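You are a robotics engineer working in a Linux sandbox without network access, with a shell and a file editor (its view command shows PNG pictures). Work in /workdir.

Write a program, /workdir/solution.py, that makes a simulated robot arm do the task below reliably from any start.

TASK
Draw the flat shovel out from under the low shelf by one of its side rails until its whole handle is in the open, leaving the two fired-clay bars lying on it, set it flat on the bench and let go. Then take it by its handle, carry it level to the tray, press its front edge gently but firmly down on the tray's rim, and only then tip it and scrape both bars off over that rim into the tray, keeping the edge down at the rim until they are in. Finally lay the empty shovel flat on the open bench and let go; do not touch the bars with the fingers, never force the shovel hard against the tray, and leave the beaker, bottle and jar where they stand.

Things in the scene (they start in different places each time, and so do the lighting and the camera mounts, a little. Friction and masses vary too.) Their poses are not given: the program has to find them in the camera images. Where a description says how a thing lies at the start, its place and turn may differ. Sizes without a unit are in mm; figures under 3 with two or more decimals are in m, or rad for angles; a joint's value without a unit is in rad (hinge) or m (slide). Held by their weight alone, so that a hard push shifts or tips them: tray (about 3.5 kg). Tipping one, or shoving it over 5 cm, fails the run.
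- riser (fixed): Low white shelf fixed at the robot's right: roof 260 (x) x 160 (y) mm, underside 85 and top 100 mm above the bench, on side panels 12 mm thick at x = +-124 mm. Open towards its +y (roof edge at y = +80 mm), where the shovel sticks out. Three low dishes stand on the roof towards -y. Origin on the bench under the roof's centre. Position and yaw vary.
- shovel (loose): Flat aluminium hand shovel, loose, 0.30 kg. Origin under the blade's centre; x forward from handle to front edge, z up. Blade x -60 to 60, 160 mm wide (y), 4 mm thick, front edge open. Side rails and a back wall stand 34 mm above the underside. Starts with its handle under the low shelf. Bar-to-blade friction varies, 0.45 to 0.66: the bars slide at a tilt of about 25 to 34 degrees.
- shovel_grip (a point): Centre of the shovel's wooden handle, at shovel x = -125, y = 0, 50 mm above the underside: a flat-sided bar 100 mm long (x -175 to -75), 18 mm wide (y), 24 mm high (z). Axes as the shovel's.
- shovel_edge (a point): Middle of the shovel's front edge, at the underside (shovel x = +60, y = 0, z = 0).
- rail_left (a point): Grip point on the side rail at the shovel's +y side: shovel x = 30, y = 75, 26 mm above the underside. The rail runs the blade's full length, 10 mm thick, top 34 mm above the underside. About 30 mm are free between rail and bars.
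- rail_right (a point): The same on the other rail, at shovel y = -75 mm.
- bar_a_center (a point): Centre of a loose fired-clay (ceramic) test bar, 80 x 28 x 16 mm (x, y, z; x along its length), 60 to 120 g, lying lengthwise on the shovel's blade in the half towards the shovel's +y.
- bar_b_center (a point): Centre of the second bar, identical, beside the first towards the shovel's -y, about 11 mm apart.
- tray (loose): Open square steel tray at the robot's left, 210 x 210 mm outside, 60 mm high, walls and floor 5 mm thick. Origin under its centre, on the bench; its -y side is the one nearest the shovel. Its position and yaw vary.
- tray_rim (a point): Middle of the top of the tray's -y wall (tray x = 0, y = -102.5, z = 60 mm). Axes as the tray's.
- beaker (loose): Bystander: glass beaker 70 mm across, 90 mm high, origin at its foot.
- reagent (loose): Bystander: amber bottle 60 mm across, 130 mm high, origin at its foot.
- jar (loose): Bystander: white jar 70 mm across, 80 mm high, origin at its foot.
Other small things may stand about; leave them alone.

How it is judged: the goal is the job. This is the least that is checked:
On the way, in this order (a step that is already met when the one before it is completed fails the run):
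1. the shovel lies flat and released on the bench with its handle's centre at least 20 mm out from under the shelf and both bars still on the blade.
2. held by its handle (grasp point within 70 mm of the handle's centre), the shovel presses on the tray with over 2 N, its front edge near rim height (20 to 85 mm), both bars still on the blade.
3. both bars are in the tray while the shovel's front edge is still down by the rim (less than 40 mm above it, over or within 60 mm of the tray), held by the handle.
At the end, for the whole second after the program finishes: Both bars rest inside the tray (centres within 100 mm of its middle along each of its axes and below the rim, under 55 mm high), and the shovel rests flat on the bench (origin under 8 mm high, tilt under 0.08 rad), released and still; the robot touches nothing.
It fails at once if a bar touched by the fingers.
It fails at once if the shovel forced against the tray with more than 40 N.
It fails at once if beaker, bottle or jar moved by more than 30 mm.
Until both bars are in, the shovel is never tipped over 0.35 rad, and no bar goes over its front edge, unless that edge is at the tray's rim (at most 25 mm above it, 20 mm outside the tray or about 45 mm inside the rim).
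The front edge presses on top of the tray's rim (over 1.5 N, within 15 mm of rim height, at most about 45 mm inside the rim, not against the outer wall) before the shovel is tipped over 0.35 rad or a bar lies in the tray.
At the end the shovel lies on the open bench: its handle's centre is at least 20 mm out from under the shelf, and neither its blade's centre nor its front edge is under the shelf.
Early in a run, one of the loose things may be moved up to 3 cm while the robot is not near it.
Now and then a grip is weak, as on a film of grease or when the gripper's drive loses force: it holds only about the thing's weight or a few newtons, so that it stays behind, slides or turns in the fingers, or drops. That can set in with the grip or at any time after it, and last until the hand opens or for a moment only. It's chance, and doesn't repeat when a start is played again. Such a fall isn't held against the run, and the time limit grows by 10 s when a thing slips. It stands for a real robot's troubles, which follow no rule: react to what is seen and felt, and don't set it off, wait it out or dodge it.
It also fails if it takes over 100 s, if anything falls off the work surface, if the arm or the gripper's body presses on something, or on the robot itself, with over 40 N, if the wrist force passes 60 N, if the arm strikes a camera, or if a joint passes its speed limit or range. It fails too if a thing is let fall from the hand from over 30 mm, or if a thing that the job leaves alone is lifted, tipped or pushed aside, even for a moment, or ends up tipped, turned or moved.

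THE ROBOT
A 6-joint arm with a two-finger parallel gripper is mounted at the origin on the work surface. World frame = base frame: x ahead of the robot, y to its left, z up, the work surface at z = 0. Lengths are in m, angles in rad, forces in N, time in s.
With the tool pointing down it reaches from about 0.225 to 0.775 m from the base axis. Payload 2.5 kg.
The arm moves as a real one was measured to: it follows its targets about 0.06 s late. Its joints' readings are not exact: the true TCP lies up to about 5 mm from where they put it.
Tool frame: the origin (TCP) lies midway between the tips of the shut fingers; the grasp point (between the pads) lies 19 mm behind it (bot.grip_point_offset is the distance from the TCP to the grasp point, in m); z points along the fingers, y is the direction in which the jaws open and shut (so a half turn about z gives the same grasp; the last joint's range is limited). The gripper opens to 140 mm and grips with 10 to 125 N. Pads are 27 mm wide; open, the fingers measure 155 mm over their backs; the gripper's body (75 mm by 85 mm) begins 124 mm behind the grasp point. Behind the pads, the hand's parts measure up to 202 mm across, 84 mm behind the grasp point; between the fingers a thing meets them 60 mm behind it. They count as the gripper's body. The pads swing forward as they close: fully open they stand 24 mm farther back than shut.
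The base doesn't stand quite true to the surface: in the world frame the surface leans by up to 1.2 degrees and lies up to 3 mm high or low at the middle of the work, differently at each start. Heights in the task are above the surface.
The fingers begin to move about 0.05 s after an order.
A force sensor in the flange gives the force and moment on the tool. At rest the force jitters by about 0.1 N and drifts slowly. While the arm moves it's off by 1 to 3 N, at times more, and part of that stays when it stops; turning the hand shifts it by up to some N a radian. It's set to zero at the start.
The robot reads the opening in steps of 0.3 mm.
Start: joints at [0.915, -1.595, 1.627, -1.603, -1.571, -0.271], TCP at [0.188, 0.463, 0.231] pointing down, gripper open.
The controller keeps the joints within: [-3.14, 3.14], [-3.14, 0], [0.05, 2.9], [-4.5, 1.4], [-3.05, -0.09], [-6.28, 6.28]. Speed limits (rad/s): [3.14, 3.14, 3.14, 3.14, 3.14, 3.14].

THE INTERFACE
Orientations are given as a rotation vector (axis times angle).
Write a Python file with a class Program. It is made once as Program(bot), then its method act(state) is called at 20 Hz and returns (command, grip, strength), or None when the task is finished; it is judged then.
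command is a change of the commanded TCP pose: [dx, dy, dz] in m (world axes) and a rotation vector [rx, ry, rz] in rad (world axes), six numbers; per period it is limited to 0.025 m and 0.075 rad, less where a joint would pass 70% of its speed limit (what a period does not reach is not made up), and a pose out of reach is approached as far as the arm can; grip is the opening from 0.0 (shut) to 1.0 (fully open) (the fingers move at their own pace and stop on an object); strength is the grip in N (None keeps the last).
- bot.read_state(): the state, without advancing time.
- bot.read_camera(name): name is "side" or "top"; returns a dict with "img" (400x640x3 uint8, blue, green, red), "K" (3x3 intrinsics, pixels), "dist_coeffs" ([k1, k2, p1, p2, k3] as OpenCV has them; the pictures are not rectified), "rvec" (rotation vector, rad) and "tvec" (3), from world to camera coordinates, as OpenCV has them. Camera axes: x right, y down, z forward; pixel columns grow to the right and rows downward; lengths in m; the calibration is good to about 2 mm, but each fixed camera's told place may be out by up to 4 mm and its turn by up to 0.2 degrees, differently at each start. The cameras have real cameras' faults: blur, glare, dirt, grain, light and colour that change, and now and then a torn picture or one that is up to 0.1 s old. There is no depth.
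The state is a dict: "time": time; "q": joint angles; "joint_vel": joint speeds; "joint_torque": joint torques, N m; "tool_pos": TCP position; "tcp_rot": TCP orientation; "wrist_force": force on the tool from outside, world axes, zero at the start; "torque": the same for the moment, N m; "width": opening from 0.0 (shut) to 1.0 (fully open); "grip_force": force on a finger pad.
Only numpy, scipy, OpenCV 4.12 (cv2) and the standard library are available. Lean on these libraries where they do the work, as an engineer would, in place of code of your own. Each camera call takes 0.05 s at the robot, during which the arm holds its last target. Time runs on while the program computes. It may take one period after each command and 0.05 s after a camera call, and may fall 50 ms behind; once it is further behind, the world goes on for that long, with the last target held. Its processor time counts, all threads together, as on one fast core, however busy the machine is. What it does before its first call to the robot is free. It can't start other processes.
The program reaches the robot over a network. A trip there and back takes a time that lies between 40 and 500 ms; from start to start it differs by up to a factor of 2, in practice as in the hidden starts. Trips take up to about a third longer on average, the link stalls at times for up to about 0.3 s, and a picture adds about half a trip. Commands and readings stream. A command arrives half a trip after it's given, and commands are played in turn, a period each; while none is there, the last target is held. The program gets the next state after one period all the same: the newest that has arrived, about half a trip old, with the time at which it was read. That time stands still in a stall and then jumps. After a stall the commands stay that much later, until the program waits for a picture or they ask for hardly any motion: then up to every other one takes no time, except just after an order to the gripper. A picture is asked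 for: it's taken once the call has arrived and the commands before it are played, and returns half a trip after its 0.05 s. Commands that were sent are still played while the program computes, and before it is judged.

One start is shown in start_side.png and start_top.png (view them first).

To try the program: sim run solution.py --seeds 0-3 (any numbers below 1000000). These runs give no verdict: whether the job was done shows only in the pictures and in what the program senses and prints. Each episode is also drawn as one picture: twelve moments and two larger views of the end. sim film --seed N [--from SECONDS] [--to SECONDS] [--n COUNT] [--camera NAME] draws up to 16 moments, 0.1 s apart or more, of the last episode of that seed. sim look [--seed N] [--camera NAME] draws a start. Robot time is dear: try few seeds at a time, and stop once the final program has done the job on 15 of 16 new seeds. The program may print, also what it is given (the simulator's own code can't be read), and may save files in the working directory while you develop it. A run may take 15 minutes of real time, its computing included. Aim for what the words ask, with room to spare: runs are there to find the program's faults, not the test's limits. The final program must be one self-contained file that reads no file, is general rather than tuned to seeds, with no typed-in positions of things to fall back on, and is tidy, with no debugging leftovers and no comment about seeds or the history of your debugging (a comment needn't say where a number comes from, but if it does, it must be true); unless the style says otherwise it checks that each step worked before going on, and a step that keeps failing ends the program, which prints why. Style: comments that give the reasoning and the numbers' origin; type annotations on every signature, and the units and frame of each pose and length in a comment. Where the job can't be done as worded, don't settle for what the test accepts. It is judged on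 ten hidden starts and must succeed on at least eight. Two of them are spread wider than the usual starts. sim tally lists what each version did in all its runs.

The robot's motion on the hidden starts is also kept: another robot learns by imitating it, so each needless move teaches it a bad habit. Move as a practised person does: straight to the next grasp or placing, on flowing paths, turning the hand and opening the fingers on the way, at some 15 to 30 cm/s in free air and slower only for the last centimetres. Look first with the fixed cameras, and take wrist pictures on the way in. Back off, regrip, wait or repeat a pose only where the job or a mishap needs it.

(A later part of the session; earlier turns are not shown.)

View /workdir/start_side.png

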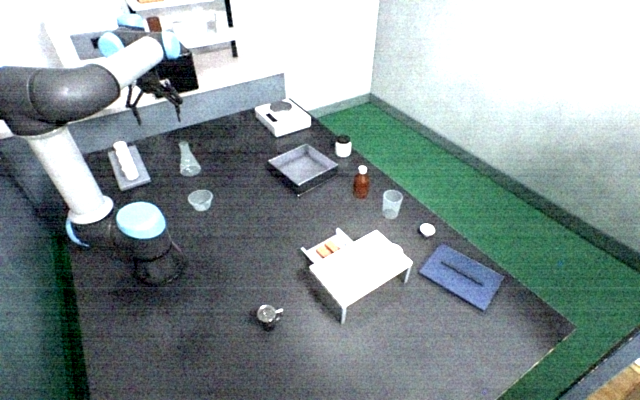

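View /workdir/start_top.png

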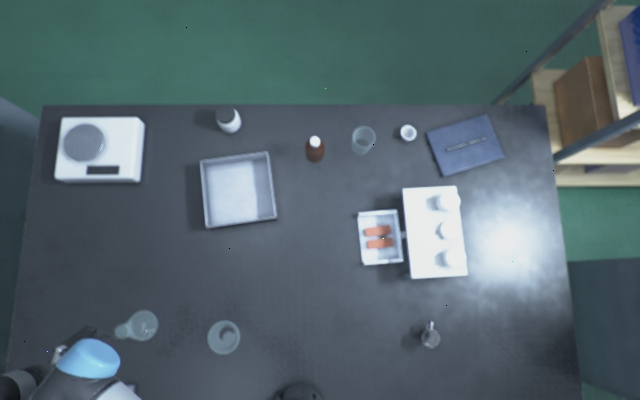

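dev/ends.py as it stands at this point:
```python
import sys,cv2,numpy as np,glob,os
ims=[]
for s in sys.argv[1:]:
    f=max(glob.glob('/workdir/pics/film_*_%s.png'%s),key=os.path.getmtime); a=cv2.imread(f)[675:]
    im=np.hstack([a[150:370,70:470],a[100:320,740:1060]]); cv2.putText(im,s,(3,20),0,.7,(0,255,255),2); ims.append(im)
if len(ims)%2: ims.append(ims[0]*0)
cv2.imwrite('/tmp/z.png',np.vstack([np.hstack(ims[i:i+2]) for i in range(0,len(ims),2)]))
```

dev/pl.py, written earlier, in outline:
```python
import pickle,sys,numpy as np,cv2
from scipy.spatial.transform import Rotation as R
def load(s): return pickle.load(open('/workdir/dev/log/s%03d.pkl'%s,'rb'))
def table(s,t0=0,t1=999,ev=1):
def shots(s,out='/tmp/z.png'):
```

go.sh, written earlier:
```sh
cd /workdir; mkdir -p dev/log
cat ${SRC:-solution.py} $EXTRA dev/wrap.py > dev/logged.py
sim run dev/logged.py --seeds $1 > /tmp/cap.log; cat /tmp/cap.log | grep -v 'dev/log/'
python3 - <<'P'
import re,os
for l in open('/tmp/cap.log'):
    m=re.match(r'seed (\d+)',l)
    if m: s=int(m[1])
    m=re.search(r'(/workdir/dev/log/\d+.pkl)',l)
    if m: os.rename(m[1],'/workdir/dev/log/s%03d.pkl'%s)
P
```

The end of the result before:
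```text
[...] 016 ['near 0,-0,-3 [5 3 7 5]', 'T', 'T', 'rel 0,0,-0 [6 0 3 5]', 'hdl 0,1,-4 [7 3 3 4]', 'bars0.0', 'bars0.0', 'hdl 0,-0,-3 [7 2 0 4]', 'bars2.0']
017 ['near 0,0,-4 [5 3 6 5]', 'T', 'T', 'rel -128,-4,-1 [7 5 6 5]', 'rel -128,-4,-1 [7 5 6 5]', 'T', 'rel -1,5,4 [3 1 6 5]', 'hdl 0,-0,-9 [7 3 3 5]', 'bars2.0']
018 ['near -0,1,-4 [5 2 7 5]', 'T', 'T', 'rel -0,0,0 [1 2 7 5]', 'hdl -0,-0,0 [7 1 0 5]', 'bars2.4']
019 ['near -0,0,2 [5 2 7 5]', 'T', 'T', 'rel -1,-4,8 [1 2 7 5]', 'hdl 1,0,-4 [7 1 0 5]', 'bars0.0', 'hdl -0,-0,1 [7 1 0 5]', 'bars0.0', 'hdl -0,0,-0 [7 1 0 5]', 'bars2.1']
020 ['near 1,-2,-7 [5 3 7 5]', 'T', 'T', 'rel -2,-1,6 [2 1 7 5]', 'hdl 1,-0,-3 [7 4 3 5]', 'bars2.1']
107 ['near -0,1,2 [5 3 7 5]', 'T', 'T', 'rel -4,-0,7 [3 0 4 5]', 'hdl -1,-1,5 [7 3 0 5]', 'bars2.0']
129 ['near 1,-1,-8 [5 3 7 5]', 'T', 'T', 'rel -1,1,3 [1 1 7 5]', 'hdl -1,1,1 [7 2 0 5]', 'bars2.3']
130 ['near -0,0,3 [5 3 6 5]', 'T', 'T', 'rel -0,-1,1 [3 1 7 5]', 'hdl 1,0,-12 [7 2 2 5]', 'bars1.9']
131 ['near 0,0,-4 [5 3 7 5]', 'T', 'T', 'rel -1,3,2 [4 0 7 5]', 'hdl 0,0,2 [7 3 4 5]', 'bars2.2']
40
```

```bash
cd /workdir; sed -n 1,135p solution.py; sed -n '/def track_surroundings/,$p' solution.py; python3 - <<'E'
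import ast,re
s=open('solution.py').read();t=ast.parse(s)
for n in ast.walk(t):
    if isinstance(n,ast.FunctionDef):
        if n.returns is None or any(a.annotation is None and a.arg!='self' for a in n.args.args): print('untyped',n.name)
        if len(re.findall(r'\b'+n.name+r'\b',s))<2: print('unused',n.name)
for n in set(re.findall(r'\b[A-Z][A-Z_]{2,}\b',s)):
    if len(re.findall(r'\b'+n+r'\b',s))<2: print('once',n)
print(max(map(len,s.splitlines())),len(s.splitlines()))
E
```

```text
"""Draw a loaded shovel from under a shelf and scrape its two bars into a tray.

Units are m, rad, N and s. Three kinds of pose are used, all in the world (base) frame:
  spot   [x, y, yaw]            a thing lying flat on the bench;
  pose   [x, y, z, yaw, pitch]  the shovel's origin or the TCP; positive pitch is nose down.
                                At zero pitch the fingers point down, and they shut across yaw;
  point  [x, y, z]              in the frame named where it is used.
"""
from __future__ import annotations

from collections.abc import Callable, Generator, Sequence
from dataclasses import dataclass
from typing import Any

import cv2
import numpy as np
from scipy.ndimage import uniform_filter1d
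from scipy.optimize import least_squares
from scipy.spatial.transform import Rotation

Array = np.ndarray
Command = tuple[list[float], float, float]
Steps = Generator[Command, None, Any]      # yields one command per period
Capsule = tuple[Array, Array, float]       # two ends (world) and a radius, m

cv2.setNumThreads(1)


class Failure(Exception):
    """A step that cannot be made to work; ends the program."""


# ------------------------------------------------------------------ things and geometry

@dataclass(frozen=True)
class Outline:
    """A thing's rectangle as seen from above, centred on its origin."""
    half: tuple[float, float]                   # m, along the thing's x and y
    heights: tuple[float, float, float, float]  # m above the bench of its +x, +y, -x, -y edges


Placed = tuple[Outline, Array]  # a thing's outline and its spot

# Sizes from the task description, in m in each thing's own frame.
SHELF = Outline((0.130, 0.080), (0.100,) * 4)
TRAY = Outline((0.105, 0.105), (0.060,) * 4)
BLADE = Outline((0.060, 0.080), (0.004, 0.034, 0.034, 0.034))
PANEL_X = 0.124            # the shelf's side panels, 12 mm thick
RIM_Y, RIM_Z = -0.100, 0.060  # the rim's inner corner, on which a tipped blade bears
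RAIL_Y = 0.075
HANDLE_END = -0.175
BAR_AREA, BAR_TOP = 0.080 * 0.028, 0.020  # m^2; m above the bench, on the blade or in the tray
BLADE_INSIDE, TRAY_INSIDE = (0.056, 0.068), (0.098, 0.098)  # half sizes within the walls
CLAY_CELL = 0.002          # m, the grid on which bars are looked for
NORMALS = np.array([[1, 0], [0, 1], [-1, 0], [0, -1]])


def rot2(yaw: float) -> Array:
    """The 2 x 2 matrix of a turn (rad)."""
    c, s = np.cos(yaw), np.sin(yaw)
    return np.array([[c, -s], [s, c]])


def place(spot: Array, points: Any) -> Array:
    """World xy of points (m) given in the frame of a spot."""
    return np.asarray(points) @ rot2(spot[2]).T + spot[:2]


def place_all(spots: Array, points: Array) -> Array:
    """As place, for n spots and m points at once; gives n x m x 2."""
    turned = np.exp(1j * spots[:, 2:]) * (points @ [1, 1j])
    return np.stack([turned.real, turned.imag], axis=-1) + spots[:, None, :2]


def box_distance(points: Array, spot: Array, half: Sequence[float]) -> Array:
    """Distance (m) of world xy points from a rectangle at a spot; negative inside."""
    over = np.abs((points - spot[:2]) @ rot2(spot[2])) - half
    u, v = over[..., 0], over[..., 1]
    return np.hypot(np.maximum(u, 0), np.maximum(v, 0)) + np.minimum(np.maximum(u, v), 0)


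def attitude(pose: Array) -> Rotation:
    """The orientation of a pose, or of several, in the world."""
    return Rotation.from_euler("ZY", pose[..., 3:5])


def shifted(pose: Array, point: Any) -> Array:
    """The pose moved by a vector (m) given in its own frame."""
    out = np.array(pose, float)
    out[..., :3] += attitude(out).apply(np.array(point, float))
    return out


def raised(pose: Array, height: float) -> Array:
    """The pose moved up by a height (m)."""
    return pose + [0, 0, height, 0, 0]


def flat(spot: Array, z: float = 0.0) -> Array:
    """The level pose over a spot, at world height z (m)."""
    return np.array([spot[0], spot[1], z, spot[2], 0.0])


def spot_of(pose: Array) -> Array:
    """The spot under a pose."""
    return pose[..., [0, 1, 3]]


def travel(spots: Array, other: Array) -> Array:
    """Distance (m) between spots; a turn counts as the sweep of a point 0.15 m out."""
    return np.linalg.norm((spots - other) * [1, 1, 0.15], axis=-1)


# ------------------------------------------------------------------------------- vision

PIECE = 0.020        # m of an outline per measured edge point
AS_EXPECTED = 0.008  # m; the cameras' and the arm's errors explain this much of a difference


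def arm_capsules(q: Array, opening: float) -> list[Capsule]:
    """The arm as capsules (world ends and radius, m), to tell what it hides from a camera.

    The link lengths are a UR5e's published DH values, which fit this arm's readings."""
    frame, frames = np.diag([-1.0, -1, 1, 1]), []  # the DH base faces backwards
    for angle, d, a, alpha in zip(q, (0.1625, 0, 0, 0.1333, 0.0997, 0.0996),
                                  (0, -0.425, -0.3922, 0, 0, 0), (1, 0, 0, 1, -1, 0)):
        link = np.eye(4)
        link[:3, :3] = Rotation.from_euler("ZX", [angle, alpha * np.pi / 2]).as_matrix()
        link[:3, 3] = a * np.cos(angle), a * np.sin(angle), d
        frame = frame @ link
        frames.append(frame)
    shoulder, elbow, wrist1, wrist2, wrist3, flange = (f[:3, 3] for f in frames)
    axis, along = frames[0][:3, 2], frame[:3, 2]
    capsules = [(shoulder + 0.138 * axis, elbow + 0.138 * axis, 0.065),
                (elbow + 0.138 * axis, elbow, 0.065), (elbow, wrist1, 0.048),
    def track_surroundings(self) -> None:
        """Keep up with the tray and the vessels, which may be nudged by up to 30 mm. Whatever
        is hidden in the newest picture is taken to be where it was."""
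        scene = self.scene
        spot = self.locate(TRAY, scene.tray, 0.05, 0.25)
        if spot is not None:
            scene.tray = spot
        seen = self.view.vessels((scene.shelf[:2] + scene.tray[:2]) / 2,
                                 [(SHELF, scene.shelf), (TRAY, scene.tray), (BLADE, scene.shovel)])
        for vessel in scene.vessels:
            distances = np.linalg.norm(seen - vessel, axis=1)
            if len(seen) and distances.min() < 0.04:
                vessel[:] = seen[np.argmin(distances)]

    def track_shovel(self, expected: Array) -> bool:
        """Find the shovel as far from an expected spot as a slip can leave it."""
        scene = self.scene
        spot = self.locate(BLADE, expected, 0.14, 0.6, [(SHELF, scene.shelf), (TRAY, scene.tray)])
        if spot is not None:
            scene.shovel = spot
        return spot is not None

    def viewpoint(self, spot: Array, margin: float) -> Array:
        """A TCP pose near a shovel's spot from which the wrist, 0.5 m up, hides a place `margin`
        (m) off the blade's front corner on the robot's side, rather than the blade."""
        eye = self.view.eye
        hidden = place(spot, np.array(BLADE.half) + margin)
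        return flat(np.array([*(hidden + (eye[:2] - hidden) * 0.5 / eye[2]), spot[2]]), 0.095)

    def find_shovel(self, expected: Array, next_stop: Array | None = None) -> Steps:
        """Find the shovel near an expected spot. If the arm is in the way, try again from the
        TCP pose it is bound for anyway, if any, and only then step aside."""
        if self.track_shovel(expected):
            return
        stops = [self.viewpoint(expected, margin) for margin in (0.03, 0.10, 0.10)]
        for stop in stops if next_stop is None else [next_stop, *stops]:
            yield from self.reach(stop, self.opening)
            self.look()
            if self.track_shovel(expected):
                return
        raise Failure("the shovel is not to be seen")

    def bars_in(self, spot: Array, half: Sequence[float]) -> Array:
        """Clay cells (see View.clay) at the bars' height in a rectangle (half sizes, m) at a spot."""
        return self.view.clay(spot, half, max(0.2 * self.clay_level, 10))[0]

    def count_bars(self, spot: Array, half: Sequence[float]) -> float:
        """The same as a number of bars; blur makes two of them count 1.4 to 2.2."""
        return len(self.bars_in(spot, half)) * CLAY_CELL ** 2 / BAR_AREA

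    def blade_plainly_bare(self) -> bool:
        """No bars, although the blade is in view and the light is good enough to show them."""
        return (self.clay_level > 40 and self.view.share_seen(self.scene.shovel, BLADE_INSIDE) > 0.7
                and self.count_bars(self.scene.shovel, BLADE_INSIDE) < 0.1)

    def survey(self) -> None:
        """Find everything from the start pose, where the arm hides nothing."""
        for _ in range(4):
            view = self.look()
            # The shelf is at the robot's right and the tray at its left, each somewhere in the
            # arm's reach and within some 40 degrees of facing the other.
            shelf = view.find(SHELF, np.array([0.5, -0.35, 0]), 0.30, 0.75)
            tray = view.find(TRAY, np.array([0.5, 0.28, 0]), 0.28, 0.75)
            if shelf is None or tray is None:
                continue
            known = [(SHELF, shelf), (TRAY, tray)]
            mouth = np.array([*place(shelf, (0, SHELF.half[1] + BLADE.half[0])), shelf[2] + np.pi / 2])
            shovel = view.find(BLADE, mouth, 0.08, 0.5, known)
            if shovel is not None:
                vessels = view.vessels((shelf[:2] + tray[:2]) / 2, [*known, (BLADE, shovel)])
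                self.scene = Scene(shelf, tray, shovel, vessels)
                self.clay_level = view.clay(shovel, BLADE_INSIDE, 0)[1]
                return
        raise Failure("shelf, tray and shovel are not all to be seen")

    # -------------------------------------------------------------- the steps

    def choose_rail(self) -> float:
        """Shovel y (m) of the rail to hold: the one on the robot's side, away from the vessels,
        unless a bar leaves the finger under 27 mm there and the other has more."""
        across = self.bars_in(self.scene.shovel, BLADE_INSIDE)[:, 1]
        if len(across) and across.max() > max(RAIL_Y - 0.005 - 0.027, -across.min()):
            return -RAIL_Y
        return RAIL_Y

    def draw_out(self) -> Steps:
        """Draw the shovel out by a rail, set it down, let go, and see where it lies."""
        scene = self.scene
        rail = np.array([RAIL_X, self.choose_rail(), RAIL_Z])
        grasp = shifted(flat(scene.shovel), rail)
        expected, next_stop = scene.shovel, None
        if not (yield from self.reach(grasp, RAIL_OPENING)):
            self.note("a finger came down on the shovel")
        elif not (yield from self.grip(RAIL_GRIP, RAIL_WIDTH)):
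            self.note("no firm hold on the rail")
        else:
            rest = scene.resting_spot(scene.shovel, rail[1])
            # 4 mm up: the bench may rise by 3 mm on the way, and the arm is stiff.
            corners = [flat(scene.shovel), flat(scene.shovel, 0.004), flat(rest, 0.004)]
            path = shifted(rounded(corners, 0.01), rail)
            if (yield from self.play(timed(path, 0.18), self.grip_or_path_trouble)):
                next_stop = raised(shifted(flat(rest), self.handle), CLEAR_Z - self.handle[2])
            else:
                self.note("the rail slipped or the shovel caught")
            yield from self.set_down(RAIL_Z)
            expected = spot_of(shifted(self.target, -rail))
        yield from self.release(RAIL_OPENING - 0.004)
        yield from self.find_shovel(expected, next_stop)

    def carry(self, path: Array) -> Steps:
        """Carry the shovel along shovel poses to the rim. Returns its moment (N m) as it hangs
        free, or None if it slipped or struck something before its edge was over the rim."""
        aloft: dict[float, list[float]] = {}  # by time: TCP x and y, moment, weight
        lift_off = self.target[2] + 0.003

        def turned() -> bool:
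            """Turned in the fingers, with its edge on the bench, the shovel leaves the hand
            about half of its usual load (0.4 N m and 4.6 N), or less."""
            times, rows = np.array(list(aloft)[-5:]), np.array(list(aloft.values())[-5:])
            if len(times) < 5 or np.ptp(rows[:, 2]) > 0.3:  # a jolt, as from a stalled link
                return False
            acceleration = 2 * np.polyfit(times - times[0], rows[:, :2], 2)[0]
            ahead = acceleration @ rot2(self.target[3])[:, 0]
            moment = rows[1:-1, 2].mean() - TIP_MOMENT * ahead / 9.81
            return (moment / 0.4 + rows[:, 3].mean() / 4.6) / 2 < 0.6

        def trouble() -> bool:
            here = self.measured()
            if here[2] > lift_off:
                aloft[self.state["time"]] = [*here[:2], self.moment(), -self.force()[2]]
            edge = shifted(here, EDGE - self.handle)
            if box_distance(edge[:2], self.scene.tray, TRAY.half) < -0.006:
                return self.struck()  # from here on the rim bears a shovel that slips
            return self.grip_or_path_trouble() or turned()

        # Gently off the bench, to feel the load before going high, and gently over the rim.
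        corners = [shifted(self.target, -self.handle), *path]
        poses = timed(shifted(rounded(corners, 0.025), self.handle), 0.22, (0.010, 0.03), (0.025, 0.09))
        if not (yield from self.play(poses, trouble)):
            return None
        return float(np.median([row[2] for row in aloft.values()] or [self.moment()]))

    def press(self, free_moment: float) -> Steps:
        """Lower the edge onto the rim until it presses (free_moment: N m, see rim_force).
        Returns the rim's world height (m) as the hand finds it, or None if it does not."""
        rim = self.target[2] - RIM_GAP  # the TCP height at which the rim is expected

        def pressing() -> bool:
            # Until the readings show the hand there, braking looks like contact.
            arrived = np.linalg.norm(self.measured()[:2] - self.target[:2]) < 0.002
            return arrived and self.rim_force(free_moment) > PRESS - 2 or self.lost_or_jammed()

        felt = yield from self.sink(rim - 0.014, lambda z: np.clip((z - rim) / 2, 0.003, 0.006), pressing)
        if self.lost_or_jammed():
            return None
        if felt:
            return RIM_Z + self.measured()[2] - rim
        # A shovel that turns in the fingers bears on the rim with its own weight alone.
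        return RIM_Z if self.rim_force(free_moment) > 1.8 else None

    def tip(self, rim_z: float, free_moment: float) -> Steps:
        """Tip the shovel about the rim (world height rim_z, m), holding the edge down on it
        (free_moment: N m, see rim_force). It breaks off if the shovel is lost or jams."""
        scene = self.scene
        arc = scene.rim_poses(np.linspace(scene.rim_pitch(), TIP, 40), rim_z)
        poses = timed(shifted(arc, self.handle), 0.12)
        # At the highest friction a bar needs 0.4 s to slide the blade's length.
        poses = np.vstack([poses, np.repeat(poses[-1:], round(0.5 / PERIOD), axis=0)])
        depth = 0.0
        for pose in poses:
            if self.lost_or_jammed():
                return
            self.tipped = pose[4] > 0.4  # just under the 25 degrees at which a bar may start
            # Integral control, slow enough (0.7 s) to be stable over the network.
            depth += (PRESS - self.rim_force(free_moment)) / EDGE_STIFFNESS * PERIOD / 0.7
            depth = float(np.clip(depth, -0.012, 0.005))
            yield self.step(shifted(pose, (0, 0, -depth)))

    def put_away(self, rim_z: float) -> Steps:
        """From the rim (world height rim_z, m): scrape the blade back over it, which sheds a
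        bar still leaning on the edge, then level the shovel and lay it on the open bench.
        Returns whether it got there without slipping."""
        scene = self.scene
        bench = rim_z - RIM_Z
        rest, foot, top, over = scene.carry_path(scene.resting_spot(scene.rim_spot()), bench)
        edge = shifted(self.target, EDGE - self.handle)
        scraped = shifted(edge, (0.004 - OVERLAP, 0, 0))
        # It is levelled with the edge still over the rim, which catches it should the grip give.
        level = np.r_[scraped[:2], rim_z + 0.012, scraped[3], over[4]]
        corners = [edge, scraped, level, *shifted(np.array([top, foot, rest]), EDGE)]
        slipped = abs(bench) > 0.012  # more than lean and arm error explain

        def lost() -> bool:
            nonlocal slipped
            slipped = slipped or self.grip_failing()
            return self.lost_or_jammed()

        poses = timed(shifted(rounded(corners, 0.02), self.handle - EDGE), 0.25)
        if not (yield from self.play(poses, lost)):
            yield from self.back_off(spot_of(rest))
            return False
        down = yield from self.set_down(self.handle[2] + (0 if slipped else bench), slipped)
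        return down and not slipped

    def back_off(self, spot: Array) -> Steps:
        """After a mishap, put the shovel straight down, first backing towards a free spot as far
        as is needed to clear the tray and the shelf."""
        if self.hand_empty():
            return
        scene = self.scene
        here = shifted(self.target, -self.handle)
        line = np.linspace(flat(spot_of(here), here[2]), flat(spot, here[2]), 30)
        clear = (scene.tray_gap(spot_of(line)) > 0.012) & (scene.roof_gap(spot_of(line)) > 0.008)
        free = line[np.argmax(clear) if clear.any() else -1]
        yield from self.play(timed(shifted(rounded([here, free], 0), self.handle), 0.15))
        yield from self.set_down(self.handle[2], askew=True)

    def deliver(self) -> Steps:
        """Take the handle, empty the shovel into the tray, lay it down and let go. Returns
        whether all of it felt right."""
        scene = self.scene
        laid = self.tipped = False
        if not (yield from self.reach(shifted(flat(scene.shovel), self.handle), HANDLE_OPENING)):
            self.note("a finger came down on the handle")
        elif not (yield from self.grip(HANDLE_GRIP, HANDLE_WIDTH)):
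            self.note("no firm hold on the handle")
        else:
            free_moment = yield from self.carry(scene.carry_path(scene.shovel, 0.0))
            rim_z = None if free_moment is None else (yield from self.press(free_moment))
            if rim_z is None:
                self.note("the shovel slipped, caught or missed the rim")
                yield from self.back_off(scene.resting_spot(spot_of(shifted(self.target, -self.handle))))
            else:
                yield from self.tip(rim_z, free_moment)
                laid = yield from self.put_away(rim_z)
        yield from self.release(HANDLE_OPENING)
        return laid

    def check_delivery(self, laid: bool) -> Steps:
        """Settle where the bars are, and where the shovel is unless it was felt to be `laid`."""
        scene = self.scene
        scene.shovel = spot_of(shifted(self.target, -self.handle))
        self.emptied = self.tipped and self.count_bars(scene.tray, TRAY_INSIDE) > 1.2
        if self.emptied and laid:
            return
        yield from self.find_shovel(scene.shovel)
        self.track_surroundings()
        if self.tipped and not self.emptied and self.count_bars(scene.shovel, BLADE_INSIDE) < 0.4:
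            self.emptied = True
            if self.count_bars(scene.tray, TRAY_INSIDE) <= 1.2:
                self.note("no bar shows on the blade, but two cannot be made out in the tray")

    def run(self) -> Steps:
        """The whole job."""
        self.target = self.measured()
        self.survey()
        scene = self.scene
        # Look again from close by: things may have been moved while the arm was far off.
        near = self.viewpoint(scene.shovel, 0.015)
        # The hand keeps its height for most of the way, above whatever stands about.
        approach = near + (self.target - near) * [0.25, 0.25, 0.6, 0.1, 0]
        self.opening = RAIL_OPENING
        yield from self.play(timed(rounded([self.target, approach, near], 0.2), 0.3))
        self.look()
        yield from self.find_shovel(scene.shovel)

        # Each step ends with the hand open and the scene up to date, so after a slip the next
        # one is simply whichever is still to do.
        for _ in range(ATTEMPTS):
            if not scene.handle_is_out():
                yield from self.draw_out()
            elif self.blade_plainly_bare():
                raise Failure("the bars are off the blade, and the fingers may not fetch them")
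            else:
                yield from self.check_delivery((yield from self.deliver()))
            if scene.tray_gap(scene.shovel[None])[0] < -0.012:
                raise Failure("the shovel has fallen and lies on the tray")
            if self.emptied and scene.handle_is_out():
                yield from self.reach(raised(self.target, max(CLEAR_Z - self.target[2], 0)), self.opening)
                self.note("done")
                return
        raise Failure(f"not done after {ATTEMPTS} grasps")
unused act
once INTER_LINEAR
once MORPH_OPEN
once BORDER_REPLICATE
once INTER_CUBIC
once ZYX
114 1021
```

```bash
cd /workdir; sed -i 's/count 1.4 to 2.2/count 1.4 to 2.4/; s/where the arm hides nothing/where the arm is out of the way/' solution.py; sim run solution.py --seeds 500-507 | grep -v drawn; cd dev; python3 ends.py $(seq 500 507)
```

View /tmp/z.png

```text
seed 500: ran (20.45 s, 0.1 s of it while the program computed)
  peaks (forces smoothed over 0.04 s; joint_speed as a share of its limit): {'wrist_N': 25.42, 'joint_speed': 0.33}
  printed:
    19.0 s: done
seed 501: ran (21.61 s, 0.38 s of it while the program computed)
  peaks (forces smoothed over 0.04 s; joint_speed as a share of its limit): {'wrist_N': 28.7, 'joint_speed': 0.36}
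  printed:
    20.2 s: done
seed 502: ran (21.71 s, 0.18 s of it while the program computed)
  peaks (forces smoothed over 0.04 s; joint_speed as a share of its limit): {'wrist_N': 21.32, 'joint_speed': 0.36}
  printed:
    20.3 s: done
seed 503: ran (20.62 s, 0.12 s of it while the program computed)
  peaks (forces smoothed over 0.04 s; joint_speed as a share of its limit): {'wrist_N': 25.13, 'joint_speed': 0.35}
  printed:
    19.2 s: done
seed 504: ran (26.17 s, 0.19 s of it while the program computed)
  peaks (forces smoothed over 0.04 s; joint_speed as a share of its limit): {'wrist_N': 24.14, 'joint_speed': 0.39}
  printed:
    5.8 s: no firm hold on the rail
    12.4 s: the shovel slipped, caught or missed the rim
    24.8 s: done
seed 505: ran (20.88 s, 0.15 s of it while the program computed)
  peaks (forces smoothed over 0.04 s; joint_speed as a share of its limit): {'wrist_N': 18.74, 'joint_speed': 0.36}
  printed:
    19.4 s: done
seed 506: ran (20.66 s, 0.38 s of it while the program computed)
  peaks (forces smoothed over 0.04 s; joint_speed as a share of its limit): {'wrist_N': 24.57, 'joint_speed': 0.31}
  printed:
    19.1 s: done
seed 507: ran (21.33 s, 0.14 s of it while the program computed)
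  peaks (forces smoothed over 0.04 s; joint_speed as a share of its limit): {'wrist_N': 56.6, 'joint_speed': 0.35}
  printed:
    19.9 s: done
8 run
```

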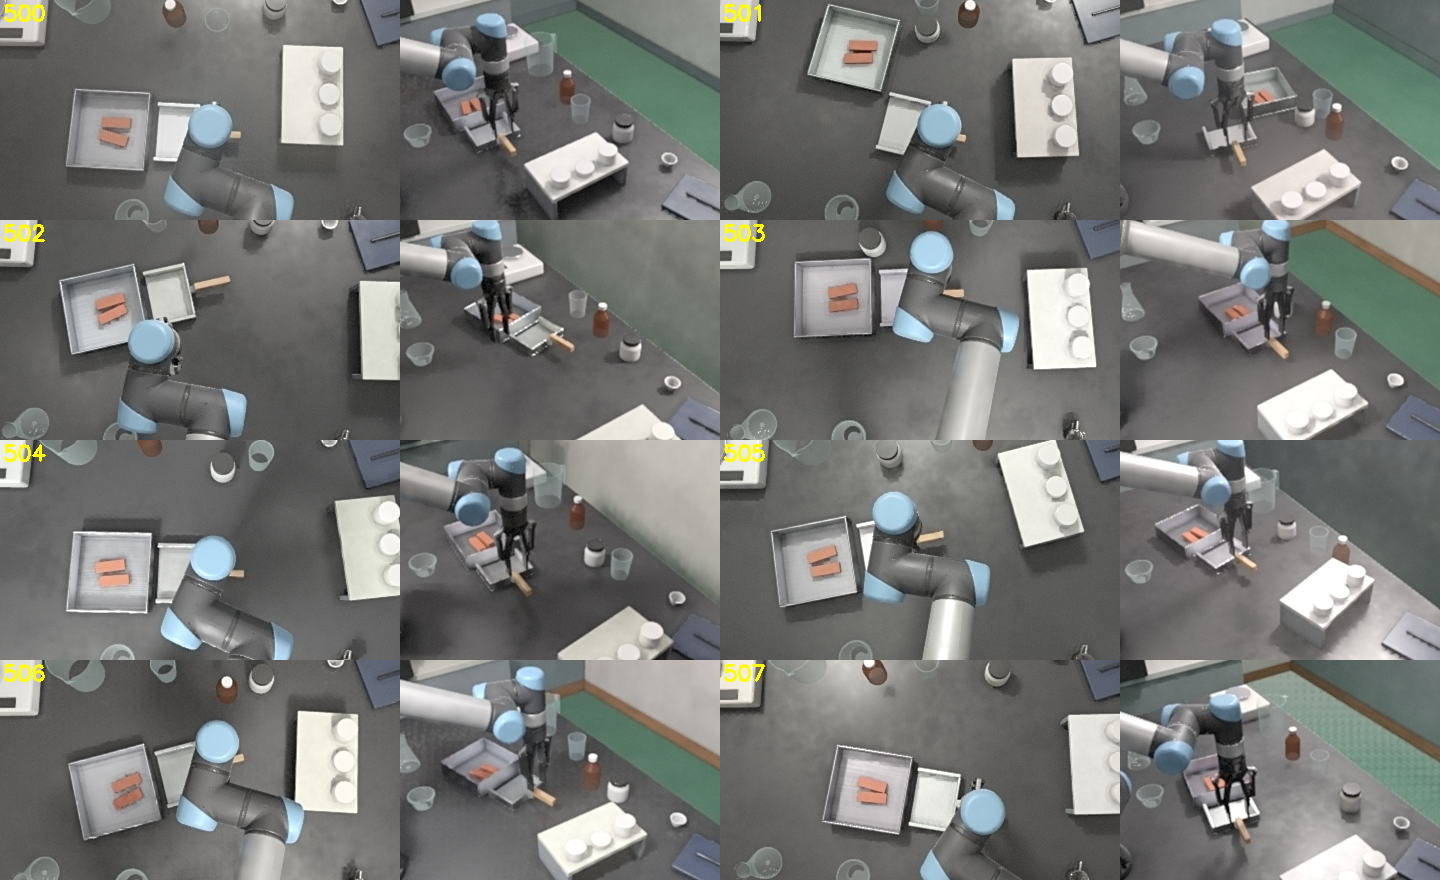

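```bash
cd /workdir; sim film --seed 507 --from 4 --to 19 --n 16 --camera side; bash dev/go.sh 507; bash dev/go.sh 501-502; cd dev; python3 -c "
from pl import *
plot([507,501,502]);shots(501)"
```

View /tmp/p.png

View /tmp/z.png

```text
picture: /workdir/pics/part_2_507.png
seed 507: ran (27.38 s, 0.24 s of it while the program computed)
  peaks (forces smoothed over 0.04 s; joint_speed as a share of its limit): {'wrist_N': 26.81, 'joint_speed': 0.35}
  printed:
    6.0 s: no firm hold on the rail
    7.1 s: the rail slipped or the shovel caught
    25.9 s: done
seed 507 drawn, picture: /workdir/pics/film_102_507.png
1 run
seed 501: ran (21.42 s, 0.21 s of it while the program computed)
  peaks (forces smoothed over 0.04 s; joint_speed as a share of its limit): {'wrist_N': 28.66, 'joint_speed': 0.36}
  printed:
    20.0 s: done
seed 502: ran (20.93 s, 0.13 s of it while the program computed)
  peaks (forces smoothed over 0.04 s; joint_speed as a share of its limit): {'wrist_N': 21.32, 'joint_speed': 0.36}
  printed:
    19.5 s: done
seed 501 drawn, picture: /workdir/pics/film_104_501.png
seed 502 drawn, picture: /workdir/pics/film_104_502.png
2 run
```

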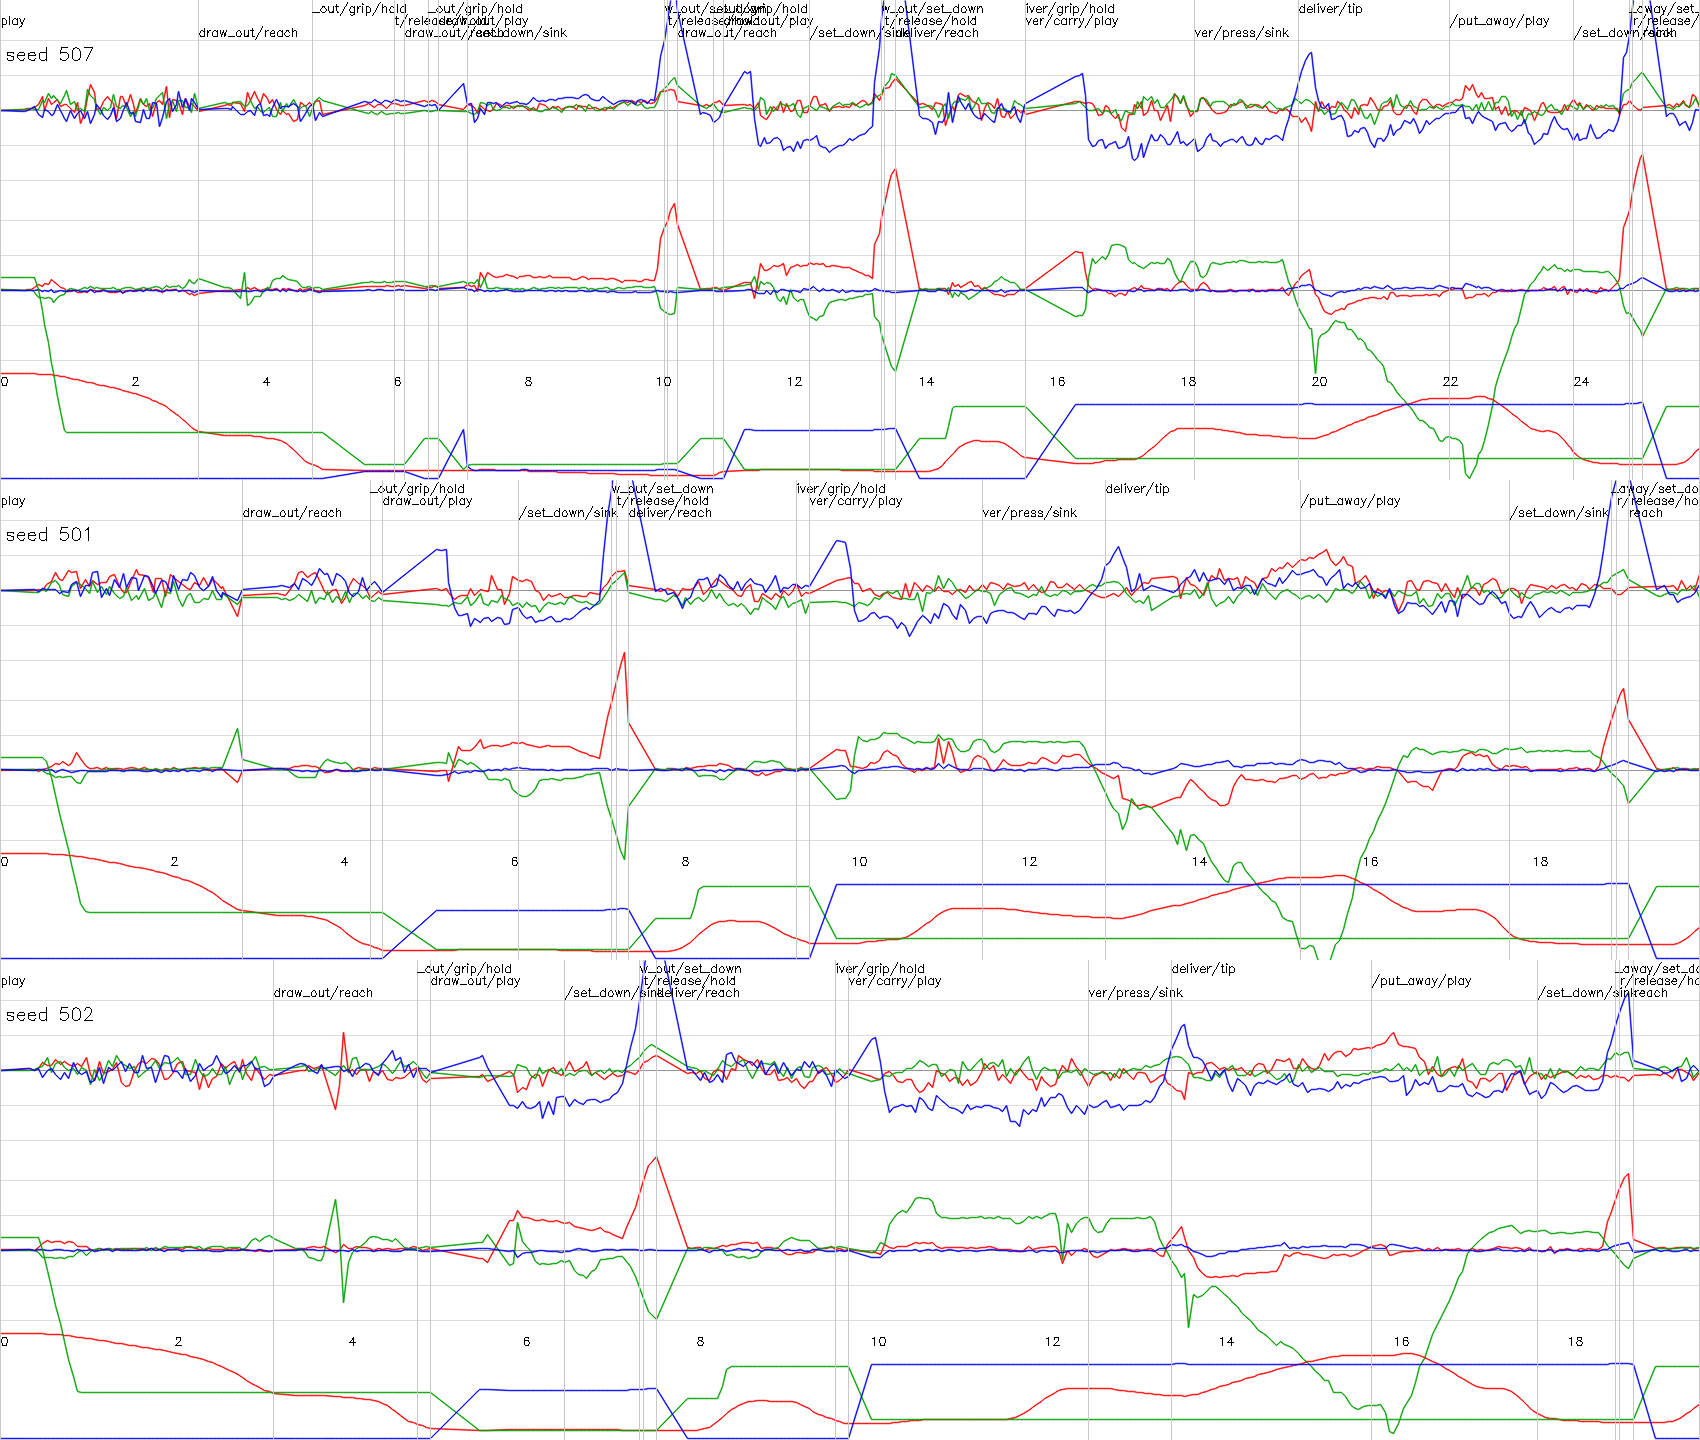

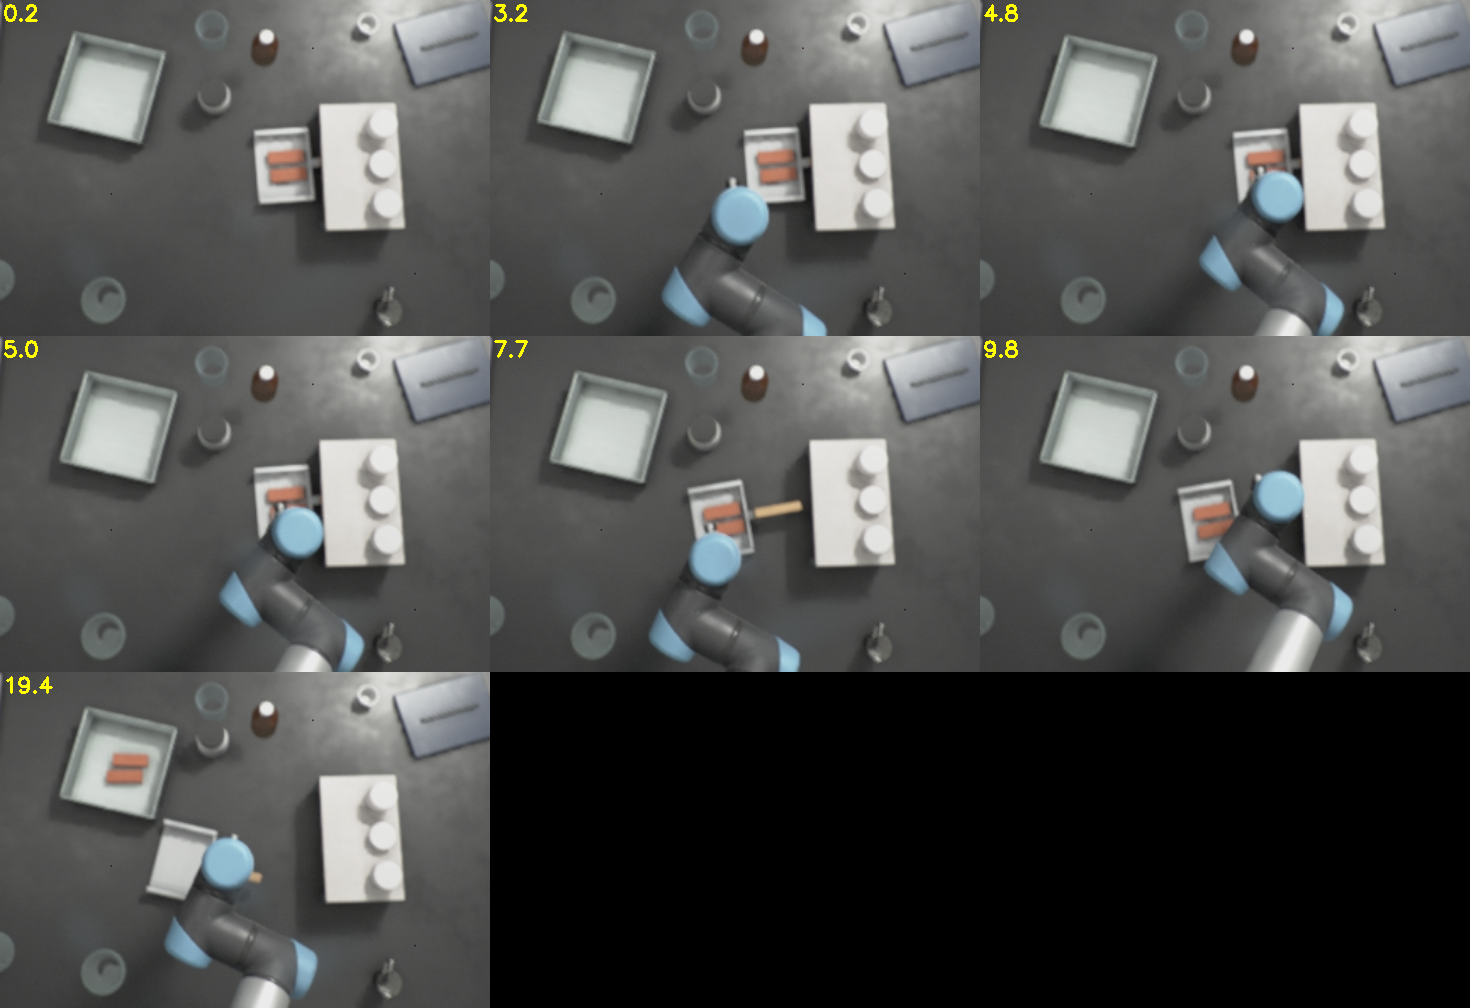

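View /workdir/pics/part_2_507.png

```bash
cd /workdir/dev; cat > sd.py <<'E'
from pl import *
import glob
for f in sorted(glob.glob('log/s*.pkl'))[2:]:
    L,_=load(int(f[5:8])); o=[]
    i=0
    for key in ('draw_out/set_down/sink','press/sink','put_away/set_down/sink'):
        idx=[i for i,l in enumerate(L) if key in l[3]]
        if not idx: continue
        i1=idx[-1]; i0=i1
        while key in L[i0-1][3]: i0-=1
        W=L[i0:i1+10]; F=np.array([l[0]['wrist_force'][2] for l in W]); z=np.array([l[0]['tool_pos'][2] for l in W])*1e3
        k=np.argmax(F>2)
        o.append('%s start %.1f contact %.1f peak %.0f dur %.1f'%(key[:5],L[i0-1][1][2]*1e3,z[k],F.max(),(i1-i0)*.05))
    print(f[5:8],' | '.join(o))
E
python3 sd.py
```

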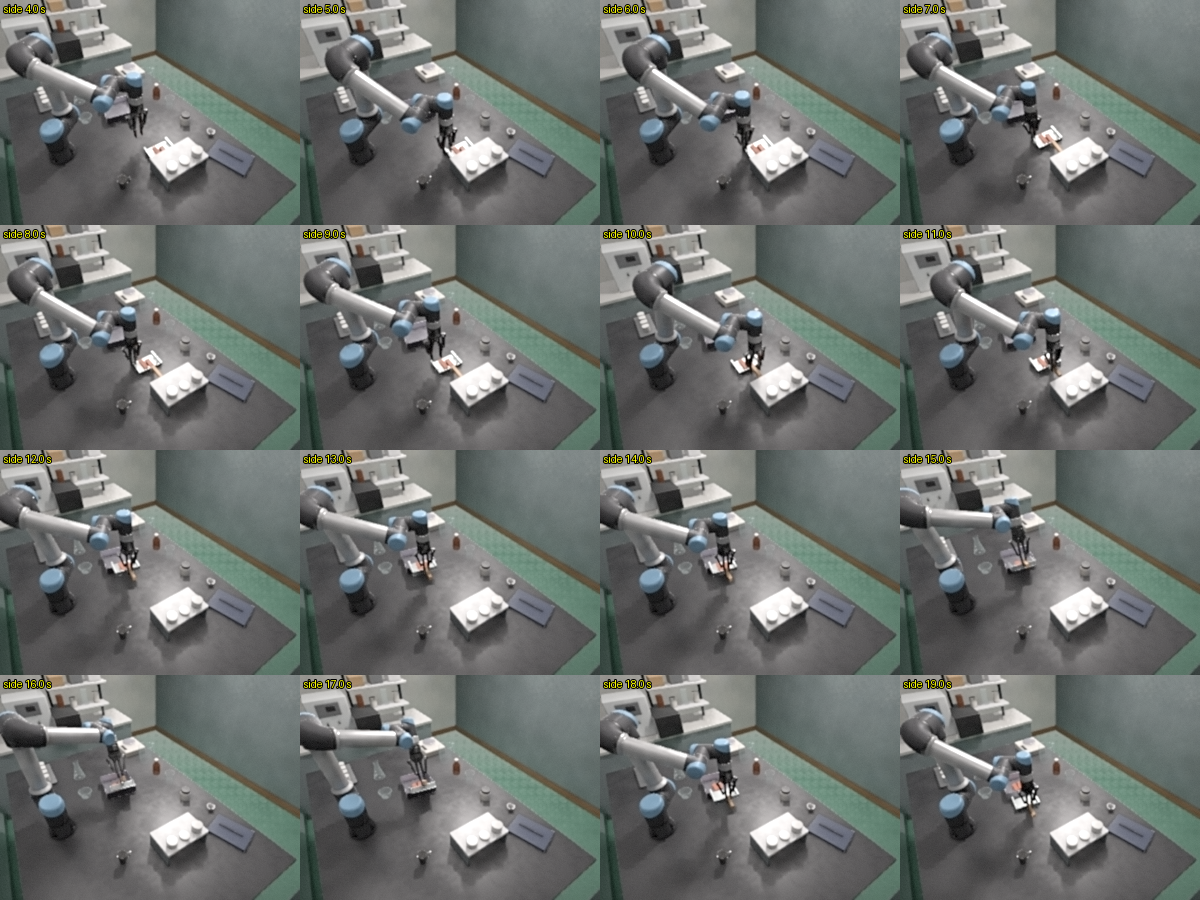

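```text
003 draw_ start 20.0 contact 17.1 peak 26 dur 0.7 | press start 111.2 contact 90.8 peak 6 dur 1.2 | put_a start 41.2 contact 31.9 peak 7 dur 1.0
004 draw_ start 20.0 contact 15.8 peak 18 dur 0.9 | press start 111.2 contact 99.7 peak 11 dur 0.7 | put_a start 49.7 contact 40.1 peak 5 dur 1.1
005 draw_ start 20.0 contact 18.6 peak 24 dur 0.4 | press start 111.2 contact 100.7 peak 12 dur 0.6 | put_a start 49.5 contact 39.6 peak 10 dur 1.1
006 draw_ start 20.0 contact 16.4 peak 18 dur 0.7 | press start 111.2 contact 90.8 peak 10 dur 1.2 | put_a start 40.2 contact 31.9 peak 12 dur 0.8
007 draw_ start 20.0 contact 17.8 peak 18 dur 0.5 | press start 111.2 contact 94.4 peak 7 dur 1.2 | put_a start 44.6 contact 35.4 peak 10 dur 0.9
008 draw_ start 20.0 contact 16.1 peak 25 dur 0.8 | press start 111.2 contact 90.3 peak 7 dur 1.8 | put_a start 40.6 contact 31.1 peak 17 dur 1.2
009 draw_ start 20.0 contact 19.2 peak 11 dur 0.4 | press start 111.2 contact 89.1 peak 8 dur 1.7 | put_a start 39.1 contact 30.6 peak 12 dur 0.9
010 draw_ start 20.0 contact 17.1 peak 24 dur 0.7 | press start 111.2 contact 93.7 peak 10 dur 1.2 | put_a start 43.2 contact 34.3 peak 15 dur 1.0
011 draw_ start 20.0 contact 19.9 peak 3 dur 0.8 | press start 111.2 contact 87.9 peak 9 dur 1.9 | put_a start 37.6 contact 29.1 peak 18 dur 0.9
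013 draw_ start 20.0 contact 16.6 peak 20 dur 0.9 | press start 111.2 contact 110.9 peak -0 dur 0.4 | put_a start 56.0 contact 37.3 peak 10 dur 0.9
014 draw_ start 20.0 contact 15.0 peak 26 dur 1.0 | press start 111.2 contact 89.5 peak 6 dur 1.2
015 draw_ start 20.0 contact 18.0 peak 12 dur 0.6 | press start 111.2 contact 90.7 peak 7 dur 1.2 | put_a start 40.7 contact 31.5 peak 17 dur 1.0
016 draw_ start 20.0 contact 14.9 peak 22 dur 1.1 | press start 111.2 contact 90.0 peak 8 dur 1.4 | put_a start 40.0 contact 30.9 peak 15 dur 1.0
017 draw_ start 20.0 contact 18.2 peak 18 dur 0.4 | press start 111.2 contact 93.6 peak 7 dur 0.9 | put_a start 43.6 contact 34.6 peak 16 dur 0.9
018 draw_ start 20.0 contact 16.0 peak 28 dur 0.7 | press start 111.2 contact 89.4 peak 7 dur 1.2 | put_a start 39.4 contact 31.6 peak 5 dur 0.7
019 draw_ start 20.0 contact 17.4 peak 20 dur 0.6 | press start 111.2 contact 89.8 peak 9 dur 1.3 | put_a start 39.4 contact 31.5 peak 12 dur 0.8
020 draw_ start 20.0 contact 14.4 peak 25 dur 0.9 | press start 111.2 contact 90.6 peak 6 dur 1.2 | put_a start 40.6 contact 31.2 peak 14 dur 0.8
107 draw_ start 20.0 contact 15.8 peak 24 dur 0.9 | press start 125.7 contact 105.2 peak 9 dur 1.3 | put_a start 40.3 contact 32.1 peak 17 dur 0.8
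129 draw_ start 20.0 contact 17.9 peak 19 dur 0.6 | press start 111.2 contact 92.2 peak 9 dur 1.2 | put_a start 42.2 contact 33.0 peak 10 dur 1.0
130 draw_ start 20.0 contact 17.2 peak 22 dur 0.7 | press start 111.2 contact 92.9 peak 8 dur 1.1 | put_a start 42.9 contact 33.7 peak 15 dur 1.0
131 draw_ start 20.0 contact 16.0 peak 28 dur 1.0 | press start 111.2 contact 89.6 peak 7 dur 1.6 | put_a start 39.6 contact 30.3 peak 14 dur 1.1
501 draw_ start 20.0 contact 15.0 peak 29 dur 1.1 | press start 111.2 contact 89.6 peak 6 dur 1.4 | put_a start 39.6 contact 30.0 peak 20 dur 1.2
502 draw_ start 20.0 contact 17.6 peak 22 dur 0.8 | press start 111.2 contact 94.4 peak 7 dur 0.9 | put_a start 44.4 contact 35.2 peak 11 dur 0.9
507 draw_ start 20.0 contact 15.5 peak 27 dur 1.1 | press start 111.2 contact 89.1 peak 8 dur 1.6 | put_a start 38.6 contact 30.6 peak 23 dur 0.8
```

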